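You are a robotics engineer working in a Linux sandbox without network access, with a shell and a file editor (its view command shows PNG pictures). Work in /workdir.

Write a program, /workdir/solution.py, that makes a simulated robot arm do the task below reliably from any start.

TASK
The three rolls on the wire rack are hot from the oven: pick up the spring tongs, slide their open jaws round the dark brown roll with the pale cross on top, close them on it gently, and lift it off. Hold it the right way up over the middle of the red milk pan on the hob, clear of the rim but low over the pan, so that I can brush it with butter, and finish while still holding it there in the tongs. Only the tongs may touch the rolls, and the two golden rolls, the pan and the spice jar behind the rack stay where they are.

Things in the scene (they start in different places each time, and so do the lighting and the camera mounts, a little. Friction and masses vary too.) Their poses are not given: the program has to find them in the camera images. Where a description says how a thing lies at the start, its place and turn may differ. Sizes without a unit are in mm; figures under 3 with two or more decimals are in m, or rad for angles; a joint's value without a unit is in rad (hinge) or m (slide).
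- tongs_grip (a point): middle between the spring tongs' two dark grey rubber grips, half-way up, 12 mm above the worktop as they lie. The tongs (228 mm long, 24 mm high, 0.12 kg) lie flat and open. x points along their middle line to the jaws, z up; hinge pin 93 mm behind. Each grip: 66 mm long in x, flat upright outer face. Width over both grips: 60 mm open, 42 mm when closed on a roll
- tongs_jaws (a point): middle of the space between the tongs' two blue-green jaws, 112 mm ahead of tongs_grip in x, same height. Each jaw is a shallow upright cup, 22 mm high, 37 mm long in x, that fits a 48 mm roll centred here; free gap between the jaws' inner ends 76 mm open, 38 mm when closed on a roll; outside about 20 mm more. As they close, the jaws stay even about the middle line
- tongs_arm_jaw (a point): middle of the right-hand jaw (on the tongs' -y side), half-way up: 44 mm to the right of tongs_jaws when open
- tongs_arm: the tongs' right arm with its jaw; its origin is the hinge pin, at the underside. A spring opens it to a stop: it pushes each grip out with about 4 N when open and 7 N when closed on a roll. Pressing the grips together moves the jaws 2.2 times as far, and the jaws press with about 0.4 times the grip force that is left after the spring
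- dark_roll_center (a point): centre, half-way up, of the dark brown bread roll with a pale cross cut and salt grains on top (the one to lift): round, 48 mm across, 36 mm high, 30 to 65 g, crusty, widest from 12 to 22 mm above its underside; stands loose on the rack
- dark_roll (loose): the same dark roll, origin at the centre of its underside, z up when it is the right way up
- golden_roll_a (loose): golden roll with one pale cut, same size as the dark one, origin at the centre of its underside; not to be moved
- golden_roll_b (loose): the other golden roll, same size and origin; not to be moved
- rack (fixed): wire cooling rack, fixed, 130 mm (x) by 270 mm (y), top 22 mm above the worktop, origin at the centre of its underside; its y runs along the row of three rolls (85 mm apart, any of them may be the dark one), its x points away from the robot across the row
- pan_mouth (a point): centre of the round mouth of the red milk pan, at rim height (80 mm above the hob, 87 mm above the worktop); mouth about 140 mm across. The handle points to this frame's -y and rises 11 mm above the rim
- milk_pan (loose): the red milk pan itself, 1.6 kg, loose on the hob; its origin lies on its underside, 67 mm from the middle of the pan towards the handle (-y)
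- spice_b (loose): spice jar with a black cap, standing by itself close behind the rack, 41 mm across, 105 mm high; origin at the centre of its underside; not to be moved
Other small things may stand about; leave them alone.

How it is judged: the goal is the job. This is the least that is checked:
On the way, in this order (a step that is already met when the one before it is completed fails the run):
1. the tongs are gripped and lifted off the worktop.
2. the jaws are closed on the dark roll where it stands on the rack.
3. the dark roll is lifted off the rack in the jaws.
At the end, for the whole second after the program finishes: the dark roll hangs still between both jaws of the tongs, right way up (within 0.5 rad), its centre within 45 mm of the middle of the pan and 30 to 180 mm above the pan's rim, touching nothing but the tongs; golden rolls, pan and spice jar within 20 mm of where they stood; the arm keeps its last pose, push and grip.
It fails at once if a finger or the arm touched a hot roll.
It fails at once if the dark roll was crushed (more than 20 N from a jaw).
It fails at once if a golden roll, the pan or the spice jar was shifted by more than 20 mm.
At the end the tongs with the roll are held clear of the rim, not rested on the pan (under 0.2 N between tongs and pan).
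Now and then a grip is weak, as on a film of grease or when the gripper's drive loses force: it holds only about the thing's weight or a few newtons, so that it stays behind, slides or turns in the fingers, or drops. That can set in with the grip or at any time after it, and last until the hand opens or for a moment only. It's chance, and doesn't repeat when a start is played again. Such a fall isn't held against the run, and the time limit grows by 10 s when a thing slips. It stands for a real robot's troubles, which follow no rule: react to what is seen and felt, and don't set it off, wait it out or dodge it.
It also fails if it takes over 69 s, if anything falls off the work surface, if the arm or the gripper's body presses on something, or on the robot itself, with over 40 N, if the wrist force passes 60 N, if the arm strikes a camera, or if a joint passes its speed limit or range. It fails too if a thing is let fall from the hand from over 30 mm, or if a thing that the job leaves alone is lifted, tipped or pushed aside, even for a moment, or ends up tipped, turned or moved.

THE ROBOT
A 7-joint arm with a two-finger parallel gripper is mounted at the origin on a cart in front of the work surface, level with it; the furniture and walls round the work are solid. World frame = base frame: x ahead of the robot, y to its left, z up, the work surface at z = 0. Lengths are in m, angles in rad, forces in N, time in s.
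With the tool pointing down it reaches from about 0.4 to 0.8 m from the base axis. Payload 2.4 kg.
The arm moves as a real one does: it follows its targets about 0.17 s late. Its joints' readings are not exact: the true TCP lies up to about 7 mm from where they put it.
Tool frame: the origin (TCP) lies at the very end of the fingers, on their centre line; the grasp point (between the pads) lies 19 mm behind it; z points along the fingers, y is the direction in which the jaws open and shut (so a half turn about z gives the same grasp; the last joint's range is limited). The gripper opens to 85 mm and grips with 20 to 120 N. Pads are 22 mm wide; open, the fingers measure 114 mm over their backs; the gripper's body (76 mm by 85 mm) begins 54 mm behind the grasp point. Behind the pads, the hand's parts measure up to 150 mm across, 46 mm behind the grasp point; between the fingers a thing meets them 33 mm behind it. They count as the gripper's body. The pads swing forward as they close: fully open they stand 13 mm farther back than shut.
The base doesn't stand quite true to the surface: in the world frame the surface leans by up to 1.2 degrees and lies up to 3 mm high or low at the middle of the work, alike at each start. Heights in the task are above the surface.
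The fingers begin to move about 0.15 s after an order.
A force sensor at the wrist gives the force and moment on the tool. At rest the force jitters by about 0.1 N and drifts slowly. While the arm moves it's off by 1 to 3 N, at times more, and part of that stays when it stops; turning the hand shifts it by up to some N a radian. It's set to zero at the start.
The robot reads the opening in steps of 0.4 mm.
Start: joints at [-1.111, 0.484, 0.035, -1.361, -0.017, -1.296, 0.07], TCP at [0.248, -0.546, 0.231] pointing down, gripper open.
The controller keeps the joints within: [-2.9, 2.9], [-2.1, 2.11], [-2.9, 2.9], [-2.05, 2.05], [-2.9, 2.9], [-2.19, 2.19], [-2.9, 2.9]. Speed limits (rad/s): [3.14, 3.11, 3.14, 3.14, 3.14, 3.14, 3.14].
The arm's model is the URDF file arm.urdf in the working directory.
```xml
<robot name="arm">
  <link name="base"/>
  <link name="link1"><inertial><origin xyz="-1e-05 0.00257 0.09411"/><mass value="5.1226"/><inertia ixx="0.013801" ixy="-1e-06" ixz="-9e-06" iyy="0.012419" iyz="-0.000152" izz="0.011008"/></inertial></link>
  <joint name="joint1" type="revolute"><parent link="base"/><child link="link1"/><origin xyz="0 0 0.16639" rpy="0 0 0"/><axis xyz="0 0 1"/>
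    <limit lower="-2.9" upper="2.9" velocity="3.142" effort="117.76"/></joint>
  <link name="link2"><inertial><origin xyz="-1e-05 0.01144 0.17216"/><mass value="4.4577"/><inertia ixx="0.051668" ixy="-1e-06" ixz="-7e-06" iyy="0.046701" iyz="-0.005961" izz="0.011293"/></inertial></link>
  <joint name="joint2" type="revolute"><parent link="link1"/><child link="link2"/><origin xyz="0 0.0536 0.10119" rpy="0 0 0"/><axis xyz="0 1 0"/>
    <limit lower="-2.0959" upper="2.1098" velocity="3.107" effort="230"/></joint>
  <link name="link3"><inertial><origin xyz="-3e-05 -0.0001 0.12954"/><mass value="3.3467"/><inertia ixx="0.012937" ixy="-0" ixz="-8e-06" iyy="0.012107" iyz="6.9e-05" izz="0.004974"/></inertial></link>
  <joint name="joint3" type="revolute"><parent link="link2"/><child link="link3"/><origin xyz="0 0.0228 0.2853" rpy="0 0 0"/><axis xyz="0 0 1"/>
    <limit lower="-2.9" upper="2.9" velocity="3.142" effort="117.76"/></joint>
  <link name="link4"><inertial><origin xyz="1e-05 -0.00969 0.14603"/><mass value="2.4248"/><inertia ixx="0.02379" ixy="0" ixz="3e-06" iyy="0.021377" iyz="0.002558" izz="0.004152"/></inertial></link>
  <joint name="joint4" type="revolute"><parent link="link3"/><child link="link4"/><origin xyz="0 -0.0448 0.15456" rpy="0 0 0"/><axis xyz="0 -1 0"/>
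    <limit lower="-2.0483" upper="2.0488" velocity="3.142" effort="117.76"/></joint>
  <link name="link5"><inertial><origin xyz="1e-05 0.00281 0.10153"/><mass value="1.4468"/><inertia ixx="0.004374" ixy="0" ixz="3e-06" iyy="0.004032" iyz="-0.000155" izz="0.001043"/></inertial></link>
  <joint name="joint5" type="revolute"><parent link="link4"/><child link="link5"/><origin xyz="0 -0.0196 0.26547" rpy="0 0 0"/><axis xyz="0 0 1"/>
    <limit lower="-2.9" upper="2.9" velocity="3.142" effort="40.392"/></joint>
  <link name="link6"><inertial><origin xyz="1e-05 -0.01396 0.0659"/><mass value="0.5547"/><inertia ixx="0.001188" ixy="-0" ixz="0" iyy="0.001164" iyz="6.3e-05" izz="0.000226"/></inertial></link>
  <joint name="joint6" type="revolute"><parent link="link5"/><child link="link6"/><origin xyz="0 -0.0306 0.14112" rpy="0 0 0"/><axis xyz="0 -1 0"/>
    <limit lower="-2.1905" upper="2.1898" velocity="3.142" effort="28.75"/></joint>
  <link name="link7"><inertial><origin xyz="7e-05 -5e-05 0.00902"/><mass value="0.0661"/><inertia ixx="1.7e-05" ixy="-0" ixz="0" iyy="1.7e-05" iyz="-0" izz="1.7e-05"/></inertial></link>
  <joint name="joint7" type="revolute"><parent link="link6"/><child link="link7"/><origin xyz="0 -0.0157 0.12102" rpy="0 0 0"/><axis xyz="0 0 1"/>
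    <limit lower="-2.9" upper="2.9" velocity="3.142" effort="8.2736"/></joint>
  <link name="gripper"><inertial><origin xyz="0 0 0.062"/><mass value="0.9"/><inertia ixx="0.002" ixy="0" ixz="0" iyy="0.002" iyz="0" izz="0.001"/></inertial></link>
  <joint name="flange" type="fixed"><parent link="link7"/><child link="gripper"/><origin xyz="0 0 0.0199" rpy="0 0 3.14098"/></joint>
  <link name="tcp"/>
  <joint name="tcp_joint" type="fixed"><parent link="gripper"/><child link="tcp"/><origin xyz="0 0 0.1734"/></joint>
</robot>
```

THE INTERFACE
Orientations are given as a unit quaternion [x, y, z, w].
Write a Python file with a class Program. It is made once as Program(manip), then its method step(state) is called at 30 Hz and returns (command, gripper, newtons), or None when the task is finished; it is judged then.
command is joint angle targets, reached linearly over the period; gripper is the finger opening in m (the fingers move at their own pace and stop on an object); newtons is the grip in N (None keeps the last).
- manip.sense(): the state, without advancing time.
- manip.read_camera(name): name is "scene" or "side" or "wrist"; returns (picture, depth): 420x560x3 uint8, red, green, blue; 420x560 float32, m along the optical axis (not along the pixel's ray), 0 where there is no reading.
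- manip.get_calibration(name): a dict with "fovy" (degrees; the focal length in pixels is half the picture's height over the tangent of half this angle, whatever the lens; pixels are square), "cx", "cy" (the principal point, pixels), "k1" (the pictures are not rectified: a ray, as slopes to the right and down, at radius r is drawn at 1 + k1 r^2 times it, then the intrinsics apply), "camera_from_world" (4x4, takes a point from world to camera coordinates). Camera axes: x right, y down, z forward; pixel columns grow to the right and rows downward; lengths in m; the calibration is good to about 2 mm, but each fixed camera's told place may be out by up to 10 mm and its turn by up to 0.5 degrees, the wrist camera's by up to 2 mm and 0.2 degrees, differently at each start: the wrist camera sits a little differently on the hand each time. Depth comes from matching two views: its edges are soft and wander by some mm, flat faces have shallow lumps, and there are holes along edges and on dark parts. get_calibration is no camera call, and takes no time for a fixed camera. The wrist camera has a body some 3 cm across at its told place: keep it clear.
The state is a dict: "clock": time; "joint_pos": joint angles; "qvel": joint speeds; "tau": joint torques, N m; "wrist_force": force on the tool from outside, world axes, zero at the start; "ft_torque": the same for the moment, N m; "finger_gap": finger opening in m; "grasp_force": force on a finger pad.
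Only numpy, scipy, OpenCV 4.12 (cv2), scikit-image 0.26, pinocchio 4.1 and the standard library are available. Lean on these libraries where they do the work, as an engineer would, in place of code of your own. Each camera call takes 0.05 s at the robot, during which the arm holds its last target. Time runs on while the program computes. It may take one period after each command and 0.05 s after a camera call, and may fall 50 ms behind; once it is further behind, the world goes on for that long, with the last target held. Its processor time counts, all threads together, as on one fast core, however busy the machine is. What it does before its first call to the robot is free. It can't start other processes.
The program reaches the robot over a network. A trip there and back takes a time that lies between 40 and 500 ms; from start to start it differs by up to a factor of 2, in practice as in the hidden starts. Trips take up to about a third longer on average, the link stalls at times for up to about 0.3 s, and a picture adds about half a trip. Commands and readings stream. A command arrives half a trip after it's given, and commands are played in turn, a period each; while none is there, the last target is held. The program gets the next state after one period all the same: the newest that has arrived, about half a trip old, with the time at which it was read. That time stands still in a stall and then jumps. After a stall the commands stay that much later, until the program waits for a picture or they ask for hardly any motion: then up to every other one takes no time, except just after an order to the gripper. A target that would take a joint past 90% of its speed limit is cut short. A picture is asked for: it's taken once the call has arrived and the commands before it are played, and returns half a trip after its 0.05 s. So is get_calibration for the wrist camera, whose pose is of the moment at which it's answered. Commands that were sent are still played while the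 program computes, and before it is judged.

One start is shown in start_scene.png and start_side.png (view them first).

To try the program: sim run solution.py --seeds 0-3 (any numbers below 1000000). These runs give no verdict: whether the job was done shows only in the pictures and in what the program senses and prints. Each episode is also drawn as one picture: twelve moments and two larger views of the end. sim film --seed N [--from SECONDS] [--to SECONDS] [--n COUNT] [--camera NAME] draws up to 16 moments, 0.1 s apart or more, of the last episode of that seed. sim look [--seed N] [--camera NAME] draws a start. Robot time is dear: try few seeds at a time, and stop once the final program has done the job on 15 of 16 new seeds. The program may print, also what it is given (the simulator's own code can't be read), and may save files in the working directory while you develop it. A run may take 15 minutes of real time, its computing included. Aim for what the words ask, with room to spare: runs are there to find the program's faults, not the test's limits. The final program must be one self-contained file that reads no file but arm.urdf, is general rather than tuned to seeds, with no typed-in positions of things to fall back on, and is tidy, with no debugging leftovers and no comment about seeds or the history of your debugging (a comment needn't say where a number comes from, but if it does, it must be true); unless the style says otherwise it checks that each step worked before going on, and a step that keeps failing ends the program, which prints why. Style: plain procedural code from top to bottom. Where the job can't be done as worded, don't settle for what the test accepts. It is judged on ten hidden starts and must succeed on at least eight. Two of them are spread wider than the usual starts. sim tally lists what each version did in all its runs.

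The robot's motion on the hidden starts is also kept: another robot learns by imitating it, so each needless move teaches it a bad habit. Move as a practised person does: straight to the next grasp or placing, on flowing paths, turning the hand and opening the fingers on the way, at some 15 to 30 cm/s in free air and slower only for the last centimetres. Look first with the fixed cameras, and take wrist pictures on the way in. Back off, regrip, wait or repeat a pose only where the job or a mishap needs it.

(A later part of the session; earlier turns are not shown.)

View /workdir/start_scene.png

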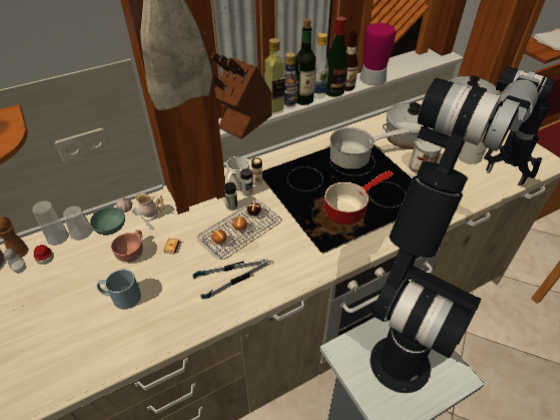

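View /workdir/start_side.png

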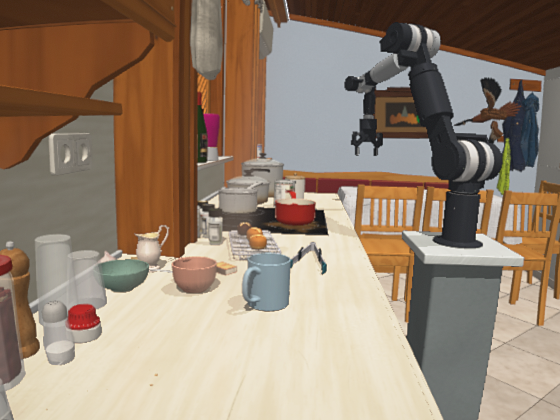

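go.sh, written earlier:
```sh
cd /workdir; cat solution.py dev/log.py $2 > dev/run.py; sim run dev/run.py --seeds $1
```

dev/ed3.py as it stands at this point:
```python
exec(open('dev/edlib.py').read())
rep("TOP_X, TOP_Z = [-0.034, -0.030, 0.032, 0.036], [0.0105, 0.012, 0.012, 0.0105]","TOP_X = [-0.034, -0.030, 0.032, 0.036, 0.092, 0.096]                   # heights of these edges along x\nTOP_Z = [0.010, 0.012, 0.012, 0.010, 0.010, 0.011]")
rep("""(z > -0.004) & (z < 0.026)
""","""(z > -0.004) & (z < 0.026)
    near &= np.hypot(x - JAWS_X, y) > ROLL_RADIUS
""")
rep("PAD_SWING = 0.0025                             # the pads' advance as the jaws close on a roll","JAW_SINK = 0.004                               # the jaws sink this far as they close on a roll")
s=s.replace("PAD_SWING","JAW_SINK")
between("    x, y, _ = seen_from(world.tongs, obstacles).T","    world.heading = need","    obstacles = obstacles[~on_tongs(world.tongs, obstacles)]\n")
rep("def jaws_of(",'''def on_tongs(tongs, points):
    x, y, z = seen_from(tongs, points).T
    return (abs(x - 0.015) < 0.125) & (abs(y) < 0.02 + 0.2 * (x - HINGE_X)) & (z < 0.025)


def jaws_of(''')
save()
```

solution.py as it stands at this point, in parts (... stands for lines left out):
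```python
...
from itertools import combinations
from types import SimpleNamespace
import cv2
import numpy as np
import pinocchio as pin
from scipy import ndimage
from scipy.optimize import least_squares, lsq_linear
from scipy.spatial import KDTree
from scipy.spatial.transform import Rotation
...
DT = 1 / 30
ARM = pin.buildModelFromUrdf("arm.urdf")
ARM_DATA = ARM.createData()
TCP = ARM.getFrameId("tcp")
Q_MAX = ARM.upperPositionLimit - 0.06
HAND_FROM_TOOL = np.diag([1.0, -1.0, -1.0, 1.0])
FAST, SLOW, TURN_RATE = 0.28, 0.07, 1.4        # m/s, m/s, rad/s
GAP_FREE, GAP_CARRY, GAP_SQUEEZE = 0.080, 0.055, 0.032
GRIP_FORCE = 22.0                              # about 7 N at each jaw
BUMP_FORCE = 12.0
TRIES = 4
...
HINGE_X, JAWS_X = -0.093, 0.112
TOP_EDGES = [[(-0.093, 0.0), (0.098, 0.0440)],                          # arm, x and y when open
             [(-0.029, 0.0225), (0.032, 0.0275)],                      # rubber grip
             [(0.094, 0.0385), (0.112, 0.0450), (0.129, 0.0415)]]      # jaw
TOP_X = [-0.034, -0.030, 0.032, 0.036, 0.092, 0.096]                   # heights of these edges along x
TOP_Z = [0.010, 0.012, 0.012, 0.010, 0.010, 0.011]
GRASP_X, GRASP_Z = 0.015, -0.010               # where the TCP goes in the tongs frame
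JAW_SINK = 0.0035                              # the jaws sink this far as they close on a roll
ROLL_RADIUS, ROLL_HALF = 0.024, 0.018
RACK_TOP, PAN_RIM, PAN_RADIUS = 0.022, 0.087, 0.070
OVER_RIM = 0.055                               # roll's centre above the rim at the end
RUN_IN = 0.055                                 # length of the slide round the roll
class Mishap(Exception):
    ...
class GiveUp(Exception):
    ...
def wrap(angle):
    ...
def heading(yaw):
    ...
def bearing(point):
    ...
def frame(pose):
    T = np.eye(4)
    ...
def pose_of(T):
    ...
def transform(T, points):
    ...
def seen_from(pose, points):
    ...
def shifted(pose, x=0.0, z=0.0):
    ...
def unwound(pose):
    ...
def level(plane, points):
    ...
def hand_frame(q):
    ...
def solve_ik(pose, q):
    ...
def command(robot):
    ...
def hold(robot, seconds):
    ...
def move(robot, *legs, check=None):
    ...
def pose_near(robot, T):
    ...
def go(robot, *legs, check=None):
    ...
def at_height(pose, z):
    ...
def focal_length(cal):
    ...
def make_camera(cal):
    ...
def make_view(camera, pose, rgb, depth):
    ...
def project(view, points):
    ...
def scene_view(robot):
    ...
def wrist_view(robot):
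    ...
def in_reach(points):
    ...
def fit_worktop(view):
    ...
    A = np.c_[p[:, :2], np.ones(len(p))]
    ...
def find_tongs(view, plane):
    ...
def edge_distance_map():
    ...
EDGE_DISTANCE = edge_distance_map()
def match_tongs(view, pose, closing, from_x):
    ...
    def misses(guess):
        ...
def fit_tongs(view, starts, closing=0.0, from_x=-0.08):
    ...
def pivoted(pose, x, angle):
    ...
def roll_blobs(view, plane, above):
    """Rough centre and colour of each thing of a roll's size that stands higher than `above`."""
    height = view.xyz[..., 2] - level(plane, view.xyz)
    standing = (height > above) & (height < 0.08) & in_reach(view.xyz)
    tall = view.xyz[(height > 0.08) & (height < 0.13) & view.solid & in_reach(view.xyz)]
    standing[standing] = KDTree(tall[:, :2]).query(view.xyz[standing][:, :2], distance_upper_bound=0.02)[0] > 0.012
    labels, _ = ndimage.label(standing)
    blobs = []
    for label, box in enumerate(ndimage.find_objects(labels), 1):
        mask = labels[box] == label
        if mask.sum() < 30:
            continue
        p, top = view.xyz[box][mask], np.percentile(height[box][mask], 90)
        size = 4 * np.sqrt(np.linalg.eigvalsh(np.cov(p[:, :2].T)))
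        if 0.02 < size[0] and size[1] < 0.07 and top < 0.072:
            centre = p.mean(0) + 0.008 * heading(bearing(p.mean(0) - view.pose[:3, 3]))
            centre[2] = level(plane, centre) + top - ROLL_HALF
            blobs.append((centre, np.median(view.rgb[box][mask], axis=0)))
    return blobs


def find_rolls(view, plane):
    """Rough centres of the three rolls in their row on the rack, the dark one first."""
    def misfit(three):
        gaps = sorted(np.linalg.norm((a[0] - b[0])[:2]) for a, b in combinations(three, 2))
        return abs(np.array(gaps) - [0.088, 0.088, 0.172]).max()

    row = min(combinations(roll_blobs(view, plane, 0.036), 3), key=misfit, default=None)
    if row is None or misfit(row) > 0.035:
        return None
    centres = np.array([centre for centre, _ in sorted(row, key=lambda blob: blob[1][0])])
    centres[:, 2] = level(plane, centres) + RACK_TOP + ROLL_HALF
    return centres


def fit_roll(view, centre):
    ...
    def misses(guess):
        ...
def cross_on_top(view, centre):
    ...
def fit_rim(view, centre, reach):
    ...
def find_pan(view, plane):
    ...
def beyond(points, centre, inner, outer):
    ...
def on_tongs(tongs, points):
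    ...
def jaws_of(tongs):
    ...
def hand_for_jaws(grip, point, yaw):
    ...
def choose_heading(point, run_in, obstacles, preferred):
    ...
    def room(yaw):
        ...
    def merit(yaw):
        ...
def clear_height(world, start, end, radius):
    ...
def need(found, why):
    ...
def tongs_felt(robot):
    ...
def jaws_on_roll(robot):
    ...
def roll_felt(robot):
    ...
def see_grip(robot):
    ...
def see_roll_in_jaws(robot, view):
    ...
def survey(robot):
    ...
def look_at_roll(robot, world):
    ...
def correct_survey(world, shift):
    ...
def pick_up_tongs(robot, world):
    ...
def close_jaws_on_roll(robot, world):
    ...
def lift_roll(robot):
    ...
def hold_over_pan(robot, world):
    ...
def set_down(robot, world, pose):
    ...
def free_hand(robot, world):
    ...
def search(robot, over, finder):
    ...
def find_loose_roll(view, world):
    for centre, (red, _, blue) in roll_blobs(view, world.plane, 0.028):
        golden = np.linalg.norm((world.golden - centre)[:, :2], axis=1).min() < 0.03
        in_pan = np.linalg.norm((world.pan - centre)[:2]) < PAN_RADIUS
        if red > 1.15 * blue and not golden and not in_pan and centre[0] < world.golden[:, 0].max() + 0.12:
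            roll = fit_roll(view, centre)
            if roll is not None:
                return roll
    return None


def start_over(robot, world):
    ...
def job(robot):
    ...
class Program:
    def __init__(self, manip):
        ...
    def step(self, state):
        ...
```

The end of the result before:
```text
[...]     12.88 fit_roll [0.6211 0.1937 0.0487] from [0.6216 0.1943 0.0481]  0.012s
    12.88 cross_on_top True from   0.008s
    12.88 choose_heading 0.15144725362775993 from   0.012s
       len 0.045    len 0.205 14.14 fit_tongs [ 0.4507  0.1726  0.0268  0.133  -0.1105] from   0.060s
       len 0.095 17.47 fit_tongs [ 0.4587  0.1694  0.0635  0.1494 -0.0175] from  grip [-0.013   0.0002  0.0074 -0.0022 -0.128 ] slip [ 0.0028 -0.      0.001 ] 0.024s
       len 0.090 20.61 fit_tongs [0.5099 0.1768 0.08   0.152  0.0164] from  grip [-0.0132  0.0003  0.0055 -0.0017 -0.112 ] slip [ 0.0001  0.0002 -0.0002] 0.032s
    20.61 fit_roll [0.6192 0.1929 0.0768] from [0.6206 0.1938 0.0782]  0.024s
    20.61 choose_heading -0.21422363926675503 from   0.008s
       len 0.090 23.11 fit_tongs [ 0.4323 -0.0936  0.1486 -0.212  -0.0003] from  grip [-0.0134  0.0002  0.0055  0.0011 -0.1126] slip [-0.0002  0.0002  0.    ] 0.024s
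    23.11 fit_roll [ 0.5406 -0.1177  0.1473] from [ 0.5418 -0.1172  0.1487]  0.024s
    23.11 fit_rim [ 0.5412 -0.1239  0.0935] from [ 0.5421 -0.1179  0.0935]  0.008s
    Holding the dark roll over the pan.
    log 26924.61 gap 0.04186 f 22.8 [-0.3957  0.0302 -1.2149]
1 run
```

```bash
cd /workdir; cat > dev/ed6.py <<'E'
exec(open('dev/edlib.py').read())
rep("colour of each thing of a roll's size","redness of each brown thing of a roll's size")
rep("        if 0.02 < size[0] and size[1] < 0.07 and top < 0.072:","        red, _, blue = np.median(view.rgb[box][mask], axis=0)\n        if 0.02 < size[0] and size[1] < 0.07 and top < 0.072 and red > 1.15 * blue:")
rep("(centre, np.median(view.rgb[box][mask], axis=0))","(centre, red)")
rep("blob[1][0]","blob[1]")
rep("for centre, (red, _, blue) in","for centre, _ in")
rep("if red > 1.15 * blue and not golden","if not golden")
save()
E
python dev/ed6.py; python - <<'E'
import re
s=open('/workdir/dev/t8.py').read().replace('b[1][0]','b[1]');exec(s)
E
sh dev/go.sh 100-109 | grep -v -e drawn -e printed -e find_tongs
```

```text
25896.90 3 [53, 178, 179] [-0.0026 -0.0005 -0.0092] 0.167 0.011
25897.28 3 [58, 152, 169] [ 0.0021  0.001  -0.0096] 0.089 0.009
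25897.57 4 [103, 135, 167, 185] [-0.0034 -0.0077 -0.0161] 0.097 0.012
25899.09 4 [80, 82, 179, 188] [-0.0078  0.014  -0.0085] 0.08 0.012
25988.28 3 [61, 160, 168] [ 0.0023 -0.0001 -0.0101] 0.086 0.01
25990.26 3 [53, 178, 179] [-0.0024 -0.0004 -0.0093] 0.167 0.011
25991.03 4 [98, 136, 176, 178] [-0.0059 -0.0084 -0.0161] 0.095 0.013
25991.70 4 [80, 82, 179, 188] [-0.0077  0.0143 -0.0085] 0.08 0.009
26016.61 4 [100, 105, 197, 205] [-0.0115 -0.0014 -0.0128] 0.088 0.011
26019.05 3 [91, 186, 193] [-0.0121  0.0017 -0.0062] 0.175 0.009
26020.95 3 [103, 192, 199] [ 0.0095  0.0055 -0.0054] 0.089 0.009
26021.12 3 [88, 206, 217] [ 0.0026 -0.0004 -0.0073] 0.084 0.01
26296.40 3 [99, 173, 182] [-0.0045  0.0036  0.0005] 0.08 0.009
26302.14 3 [87, 207, 212] [ 0.0067 -0.0035 -0.0031] 0.087 0.009
26302.54 3 [74, 192, 205] [-0.0037  0.008  -0.0101] 0.166 0.01
26321.25 4 [100, 105, 197, 205] [-0.0113 -0.0016 -0.0129] 0.088 0.011
26435.88 4 [54, 112, 140, 142] [-0.0076 -0.0049 -0.0135] 0.086 0.012
26465.05 3 [80, 175, 178] [ 0.0007 -0.0083 -0.0064] 0.178 0.01
26497.34 4 [62, 121, 151, 174] [-0.0081 -0.0048 -0.0065] 0.171 0.012
26539.13 3 [96, 174, 175] [-0.0056  0.0117 -0.0017] 0.08 0.011
26627.54 3 [57, 173, 174] [-0.0025 -0.0079 -0.0062] 0.177 0.011
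26672.44 4 [66, 95, 154, 174] [-0.0083 -0.004  -0.0066] 0.168 0.011
26743.46 3 [59, 182, 189] [-0.0031 -0.0071 -0.0175] 0.08 0.011
26792.56 3 [64, 180, 200] [-0.0034  0.0019 -0.0155] 0.169 0.01
26837.37 4 [77, 106, 190, 199] [ 0.007   0.0111 -0.0095] 0.08 0.01
26924.61 3 [57, 173, 174] [-0.0027 -0.0078 -0.0062] 0.177 0.01
seed 100: ran (17.7 s, 0.28 s of it while the program computed)
  peaks (forces smoothed over 0.04 s; joint_speed as a share of its limit): {'wrist_N': 10.51, 'joint_speed': 0.37}
    0.0 fit_rim [ 0.5354 -0.3111  0.091 ] from [ 0.5477 -0.3096  0.091 ]  0.012s
    4.03 fit_roll [0.6726 0.2655 0.0483] from [0.6677 0.2582 0.0474]  0.008s
    4.03 choose_heading 0.1845260700489508 from   0.016s
       len 0.205 5.34 fit_tongs [ 0.4728  0.2302  0.0164  1.328  -0.0155] from   0.032s
       len 0.090 9.48 fit_tongs [ 0.511   0.2356  0.0641  0.1773 -0.0141] from  grip [-0.0128  0.0003  0.0091 -0.007  -0.0284] slip [ 0.0023 -0.0005  0.0008] 0.028s
       len 0.090 12.62 fit_tongs [0.5626 0.2447 0.0795 0.1876 0.0133] from  grip [-0.0125  0.0001  0.0072 -0.004  -0.0155] slip [0.0003 0.0001 0.0001] 0.024s
    12.62 fit_roll [0.672  0.2646 0.0773] from [0.6726 0.2656 0.078 ]  0.020s
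    12.62 choose_heading -0.5124463591145799 from   0.004s
       len 0.090 16.04 fit_tongs [ 0.4426 -0.248   0.1473 -0.5148  0.0022] from  grip [-0.0123  0.0003  0.0074 -0.0067 -0.0128] slip [ 0.0003 -0.0001 -0.    ] 0.024s
    16.04 fit_roll [ 0.5388 -0.3034  0.1465] from [ 0.5401 -0.3031  0.1471]  0.020s
    16.04 fit_rim [ 0.5379 -0.3089  0.0918] from [ 0.5402 -0.3039  0.0918]  0.008s
    Holding the dark roll over the pan.
    log 26985.32 gap 0.041496 f 23.5 [ 0.3645  0.4627 -1.2835]
seed 101: ran (17.85 s, 0.22 s of it while the program computed)
  peaks (forces smoothed over 0.04 s; joint_speed as a share of its limit): {'wrist_N': 8.93, 'joint_speed': 0.16}
    0.0 fit_rim [ 0.5274 -0.3165  0.0842] from [ 0.5296 -0.3104  0.0842]  0.008s
    3.64 fit_roll [0.6681 0.0708 0.047 ] from [0.6701 0.081  0.0389]  0.012s
    3.64 choose_heading 0.060179523990355956 from   0.012s
       len 0.220 5.53 fit_tongs [ 0.4505  0.3042  0.0187  0.9145 -0.013 ] from   0.036s
       len 0.090 9.91 fit_tongs [ 0.5035  0.0616  0.0619  0.0571 -0.017 ] from  grip [-0.0128  0.0002  0.0086 -0.0037 -0.03  ] slip [ 0.0023 -0.0002  0.0008] 0.028s
       len 0.090 13.28 fit_tongs [0.5561 0.0633 0.0782 0.0683 0.0153] from  grip [-0.0128 -0.0005  0.0067  0.0044 -0.0152] slip [ 0.      0.0002 -0.0001] 0.024s
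    13.28 fit_roll [0.667  0.07   0.0755] from [0.6678 0.071  0.0765]  0.024s
    13.28 choose_heading -0.5564001138508784 from   0.006s
       len 0.090 16.15 fit_tongs [ 0.4305 -0.2667  0.1478 -0.5609  0.0031] from  grip [-0.0124 -0.0001  0.007  -0.0006 -0.0126] slip [ 0.0005 -0.0002  0.    ] 0.024s
    16.15 fit_roll [ 0.524  -0.3263  0.1464] from [ 0.5253 -0.3263  0.1474]  0.020s
    16.15 fit_rim [ 0.5284 -0.3306  0.0923] from [ 0.5253 -0.3267  0.0923]  0.008s
    Holding the dark roll over the pan.
    log 26978.36 gap 0.04186 f 23.0 [-0.4644  0.0496 -1.7714]
seed 102: ran (18.68 s, 0.27 s of it while the program computed)
  peaks (forces smoothed over 0.04 s; joint_speed as a share of its limit): {'wrist_N': 11.04, 'joint_speed': 0.51}
    0.0 fit_rim [ 0.5509 -0.4039  0.0747] from [ 0.558  -0.385   0.0747]  0.008s
    4.08 fit_roll [0.5887 0.2589 0.0459] from [0.5763 0.2655 0.0378]  0.012s
    4.08 choose_heading 0.21586419209615004 from   0.008s
       len 0.215 5.53 fit_tongs [ 0.4577  0.424   0.0175 -0.9027  0.0064] from   0.032s
       len 0.090 9.76 fit_tongs [ 0.4272  0.2231  0.0606  0.2263 -0.0192] from  grip [-0.0129 -0.0001  0.0087  0.0108 -0.0134] slip [0.002  0.0011 0.0008] 0.024s
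       len 0.090 13.2 fit_tongs [0.479  0.235  0.0774 0.2161 0.0175] from  grip [-0.0131  0.0001  0.007   0.011   0.0041] slip [-0.0002  0.0002 -0.0001] 0.025s
    13.2 fit_roll [0.5877 0.2583 0.0749] from [0.5884 0.259  0.0754]  0.020s
    13.2 choose_heading -0.6299128686421687 from   0.008s
       len 0.090 17.01 fit_tongs [ 0.4721 -0.3438  0.1375 -0.6286 -0.0042] from  grip [-0.0131 -0.0001  0.0066  0.0119 -0.0003] slip [-0.     -0.0001  0.    ] 0.020s
    17.01 fit_roll [ 0.562  -0.4098  0.1374] from [ 0.5627 -0.4096  0.138 ]  0.020s
    17.01 fit_rim [ 0.558  -0.4153  0.0828] from [ 0.5632 -0.4106  0.0828]  0.010s
    Holding the dark roll over the pan.
    log 26978.85 gap 0.041496 f 23.5 [-0.0014  0.1824 -1.6767]
seed 103: ran (17.2 s, 0.28 s of it while the program computed)
  peaks (forces smoothed over 0.04 s; joint_speed as a share of its limit): {'wrist_N': 9.27, 'joint_speed': 0.17}
    0.0 fit_rim [ 0.634  -0.2221  0.0875] from [ 0.6427 -0.2088  0.0875]  0.008s
    3.63 fit_roll [0.6178 0.149  0.0471] from [0.6135 0.1405 0.0425]  0.008s
    3.63 choose_heading 0.11254903099307878 from   0.008s
       len 0.205 5.45 fit_tongs [ 0.4634  0.3697  0.0193  0.0713 -0.0052] from   0.040s
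       len 0.090 9.76 fit_tongs [ 0.4532  0.13    0.0617  0.1124 -0.0216] from  grip [-0.0134 -0.0008  0.0085 -0.001  -0.0272] slip [ 0.0016 -0.0009  0.001 ] 0.032s
       len 0.090 12.95 fit_tongs [0.5068 0.1362 0.0782 0.116  0.0162] from  grip [-0.013  -0.001   0.0063  0.0024 -0.0114] slip [ 0.0005  0.0002 -0.0004] 0.032s
    12.95 fit_roll [0.6169 0.1484 0.0755] from [0.618  0.1492 0.0764]  0.024s
    12.95 choose_heading -0.32297071782019066 from   0.008s
       len 0.090 15.6 fit_tongs [ 0.5318 -0.1771  0.1475 -0.3229  0.002 ] from  grip [-0.013  -0.0009  0.0065  0.0015 -0.0094] slip [-0.     -0.     -0.0001] 0.020s
    15.6 fit_roll [ 0.6369 -0.213   0.1464] from [ 0.638  -0.2127  0.1472]  0.016s
    15.6 fit_rim [ 0.6427 -0.2177  0.0921] from [ 0.6383 -0.2136  0.0921]  0.010s
    Holding the dark roll over the pan.
    log 26977.80 gap 0.041496 f 23.4 [ 0.1754  0.3884 -1.7956]
seed 104: ran (17.85 s, 0.12 s of it while the program computed)
  peaks (forces smoothed over 0.04 s; joint_speed as a share of its limit): {'wrist_N': 10.33, 'joint_speed': 0.47}
    0.0 fit_rim [ 0.4949 -0.204   0.0825] from [ 0.4937 -0.2055  0.0825]  0.008s
    4.13 fit_roll [0.6312 0.2681 0.0483] from [0.6294 0.2634 0.0366]  0.008s
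    4.13 choose_heading 0.19816333435208863 from   0.016s
       len 0.215 5.55 fit_tongs [ 0.4517  0.3823  0.0187 -1.1635  0.0125] from   0.036s
       len 0.090 9.89 fit_tongs [ 0.4691  0.2356  0.0634  0.2128 -0.0192] from  grip [-0.0129  0.      0.0091  0.0146 -0.0072] slip [0.002  0.0016 0.0011] 0.039s
       len 0.090 13.22 fit_tongs [0.5205 0.2464 0.0798 0.1954 0.018 ] from  grip [-0.0136  0.0005  0.0074  0.0118  0.0105] slip [-0.0007  0.0002 -0.0002] 0.020s
    13.22 fit_roll [0.6305 0.2676 0.0771] from [0.6304 0.2681 0.0778]  0.020s
    13.22 choose_heading -0.7313957685599949 from   0.004s
       len 0.090 16.1 fit_tongs [ 0.4135 -0.1245  0.1493 -0.7276 -0.0021] from  grip [-0.013   0.0001  0.0072  0.0153  0.008 ] slip [0.0005 0.     0.0001] 0.020s
    16.1 fit_roll [ 0.4965 -0.1991  0.1488] from [ 0.4971 -0.199   0.1495]  0.020s
    16.1 fit_rim [ 0.498  -0.2018  0.0942] from [ 0.4967 -0.1992  0.0942]  0.008s
    Holding the dark roll over the pan.
    log 27005.58 gap 0.04186 f 23.3 [-0.1302  0.2965 -1.7593]
seed 105: ran (17.77 s, 0.22 s of it while the program computed)
  peaks (forces smoothed over 0.04 s; joint_speed as a share of its limit): {'wrist_N': 8.68, 'joint_speed': 0.55}
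    0.0 fit_rim [ 0.5669 -0.1612  0.0867] from [ 0.5545 -0.1714  0.0867]  0.009s
    3.66 fit_roll [0.634  0.1076 0.0457] from [0.6315 0.1007 0.042 ]  0.008s
    3.66 choose_heading -0.07097074960041744 from   0.012s
       len 0.215 5.65 fit_tongs [ 0.4463  0.4432  0.0198 -1.5401  0.0206] from   0.028s
       len 0.090 10.43 fit_tongs [ 0.4709  0.1171  0.0606 -0.0622 -0.0225] from  grip [-0.0116 -0.0023  0.0088  0.0086 -0.0006] slip [ 0.0033 -0.0014  0.0008] 0.028s
       len 0.085 13.75 fit_tongs [ 0.5227  0.1161  0.077  -0.0785  0.016 ] from  grip [-0.0111 -0.0016  0.007   0.0011  0.0153] slip [ 0.0005 -0.0002 -0.0001] 0.028s
    13.75 fit_roll [0.6334 0.1069 0.0749] from [0.6344 0.1073 0.0752]  0.024s
    13.75 choose_heading -0.2646013954889278 from   0.004s
       len 0.085 16.18 fit_tongs [ 0.4611 -0.1249  0.1457 -0.26    0.0023] from  grip [-0.011  -0.002   0.0071  0.0065  0.0172] slip [ 0.0001  0.0002 -0.0001] 0.025s
    16.18 fit_roll [ 0.5682 -0.1542  0.1452] from [ 0.5693 -0.1537  0.1454]  0.016s
    16.18 fit_rim [ 0.5698 -0.1617  0.0905] from [ 0.5693 -0.1543  0.0905]  0.008s
    Holding the dark roll over the pan.
    log 27009.86 gap 0.04186 f 23.2 [-0.2765 -0.0385 -1.5113]
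seed 106: ran (17.39 s, 0.17 s of it while the program computed)
  peaks (forces smoothed over 0.04 s; joint_speed as a share of its limit): {'wrist_N': 8.1, 'joint_speed': 0.54}
    0.0 fit_rim [ 0.632  -0.2262  0.0892] from [ 0.6353 -0.2084  0.0892]  0.008s
    4.03 fit_roll [0.6602 0.2168 0.0478] from [0.6563 0.214  0.046 ]  0.012s
    4.03 choose_heading 0.1575771821823677 from   0.016s
       len 0.200 5.73 fit_tongs [ 0.4786  0.4268  0.0197 -1.046   0.0113] from   0.032s
       len 0.090 9.84 fit_tongs [ 0.4973  0.1905  0.0622  0.1596 -0.0272] from  grip [-0.0124 -0.0005  0.0086  0.0017 -0.0163] slip [ 0.0024 -0.0003  0.0016] 0.024s
       len 0.090 13.01 fit_tongs [0.5498 0.1993 0.0793 0.1593 0.0202] from  grip [-0.0122 -0.0005  0.007   0.0034  0.0038] slip [ 0.0003  0.0002 -0.0004] 0.021s
    13.01 fit_roll [0.6593 0.2162 0.0767] from [0.6604 0.217  0.077 ]  0.016s
    13.01 choose_heading -0.33784815852008526 from   0.008s
       len 0.090 15.86 fit_tongs [ 0.53   -0.186   0.1459 -0.3336 -0.0037] from  grip [-0.0118 -0.0008  0.0067  0.0073  0.    ] slip [0.0003 0.0001 0.0001] 0.028s
    15.86 fit_roll [ 0.6343 -0.2229  0.1458] from [ 0.6358 -0.2226  0.1463]  0.020s
    15.86 fit_rim [ 0.6308 -0.2305  0.0911] from [ 0.6359 -0.2234  0.0911]  0.004s
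    Holding the dark roll over the pan.
    log 27005.87 gap 0.041496 f 23.4 [-0.3123 -0.036  -1.5644]
seed 107: ran (17.67 s, 0.22 s of it while the program computed)
  peaks (forces smoothed over 0.04 s; joint_speed as a share of its limit): {'wrist_N': 8.47, 'joint_speed': 0.38}
    0.0 fit_rim [ 0.6037 -0.2257  0.0784] from [ 0.6161 -0.2253  0.0784]  0.008s
    3.76 fit_roll [0.6511 0.1717 0.0448] from [0.6511 0.1671 0.0342]  0.008s
    3.76 choose_heading 0.12564496774822276 from   0.012s
       len 0.185 5.36 fit_tongs [ 0.5052  0.2007  0.0142  1.8785 -0.0058] from   0.027s
       len 0.085 10.01 fit_tongs [ 0.4879  0.1508  0.0608  0.1115 -0.0181] from  grip [-0.0127 -0.0001  0.0099 -0.0138 -0.0237] slip [ 0.0024 -0.0017  0.002 ] 0.024s
       len 0.085 13.18 fit_tongs [0.5406 0.1572 0.076  0.1297 0.013 ] from  grip [-0.012  -0.0006  0.0079 -0.0097 -0.0111] slip [ 0.0007 -0.      0.0001] 0.023s
    13.18 fit_roll [0.6504 0.1706 0.0747] from [0.6516 0.1717 0.0745]  0.024s
    13.18 choose_heading -0.35119786232827727 from   0.004s
       len 0.085 15.96 fit_tongs [ 0.4981 -0.1818  0.1442 -0.3527 -0.0001] from  grip [-0.0121 -0.0005  0.008  -0.0115 -0.0112] slip [-0.0001 -0.      0.0001] 0.020s
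    15.96 fit_roll [ 0.6019 -0.221   0.1443] from [ 0.6032 -0.2205  0.1442]  0.020s
    15.96 fit_rim [ 0.598  -0.2255  0.089 ] from [ 0.6037 -0.2212  0.089 ]  0.008s
    Holding the dark roll over the pan.
    log 27010.84 gap 0.041496 f 23.4 [ 0.4803  0.3573 -1.9603]
seed 108: ran (18.31 s, 0.28 s of it while the program computed)
  peaks (forces smoothed over 0.04 s; joint_speed as a share of its limit): {'wrist_N': 10.37, 'joint_speed': 0.47}
    0.0 fit_rim [ 0.5567 -0.2377  0.0793] from [ 0.5554 -0.2337  0.0793]  0.012s
    3.88 fit_roll [0.6366 0.1632 0.0459] from [0.6278 0.1532 0.0338]  0.012s
    3.88 choose_heading 0.1697081801026779 from   0.016s
       len 0.200 5.47 fit_tongs [ 0.4861  0.2797  0.0168 -2.426   0.0159] from   0.032s
       len 0.090 10.61 fit_tongs [ 0.4759  0.1358  0.0609  0.1731 -0.0149] from  grip [-0.0107  0.0002  0.0089  0.0032  0.0012] slip [0.0041 0.0006 0.0003] 0.028s
       len 0.085 13.82 fit_tongs [0.526  0.1442 0.0773 0.1715 0.0147] from  grip [-0.0108  0.0002  0.0072  0.0051  0.0156] slip [-0.0001  0.0002  0.0001] 0.032s
    13.82 fit_roll [0.6355 0.1625 0.0747] from [0.6363 0.1633 0.0756]  0.024s
    13.82 choose_heading -0.3829512107007796 from   0.008s
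       len 0.085 16.61 fit_tongs [ 0.4615 -0.1856  0.1465 -0.3807  0.0005] from  grip [-0.0104  0.0001  0.0072  0.007   0.0159] slip [ 0.0004  0.0001 -0.    ] 0.020s
    16.61 fit_roll [ 0.5641 -0.2275  0.1455] from [ 0.5655 -0.2272  0.1464]  0.016s
    16.61 fit_rim [ 0.5711 -0.2282  0.0913] from [ 0.5655 -0.2278  0.0913]  0.008s
    Holding the dark roll over the pan.
    log 27031.98 gap 0.04186 f 23.6 [-0.4144  0.1814 -1.3071]
seed 109: ran (17.91 s, 0.28 s of it while the program computed)
  peaks (forces smoothed over 0.04 s; joint_speed as a share of its limit): {'wrist_N': 9.27, 'joint_speed': 0.38}
    0.0 fit_rim [ 0.6217 -0.2519  0.079 ] from [ 0.6195 -0.253   0.079 ]  0.008s
    3.79 fit_roll [0.6213 0.1737 0.0457] from [0.6145 0.1827 0.0369]  0.008s
    3.79 choose_heading 0.2945201643165486 from   0.012s
       len 0.210 5.26 fit_tongs [ 0.4854  0.1803  0.0146  2.1009 -0.0035] from   0.027s
       len 0.085 10.07 fit_tongs [ 0.464   0.1246  0.0622  0.2769 -0.0214] from  grip [-0.0127 -0.0013  0.01   -0.0176 -0.0248] slip [ 0.0022 -0.0033  0.0025] 0.036s
       len 0.090 13.36 fit_tongs [0.5143 0.1405 0.0769 0.3011 0.015 ] from  grip [-0.0126 -0.002   0.0081 -0.011  -0.0101] slip [ 0.0001  0.     -0.0001] 0.028s
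    13.36 fit_roll [0.6208 0.1725 0.0754] from [0.6212 0.1737 0.0753]  0.024s
    13.36 choose_heading -0.3935808836620044 from   0.008s
       len 0.090 16.23 fit_tongs [ 0.525  -0.2168  0.1433 -0.398   0.0021] from  grip [-0.0125 -0.0015  0.0083 -0.0163 -0.008 ] slip [ 0.0001 -0.0001 -0.    ] 0.028s
    16.23 fit_roll [ 0.6273 -0.2608  0.1432] from [ 0.6282 -0.2602  0.143 ]  0.024s
    16.23 fit_rim [ 0.6266 -0.265   0.0879] from [ 0.6284 -0.261   0.0879]  0.008s
    Holding the dark roll over the pan.
    log 27031.59 gap 0.04186 f 23.2 [-0.1097 -0.5299 -1.5752]
10 run
```

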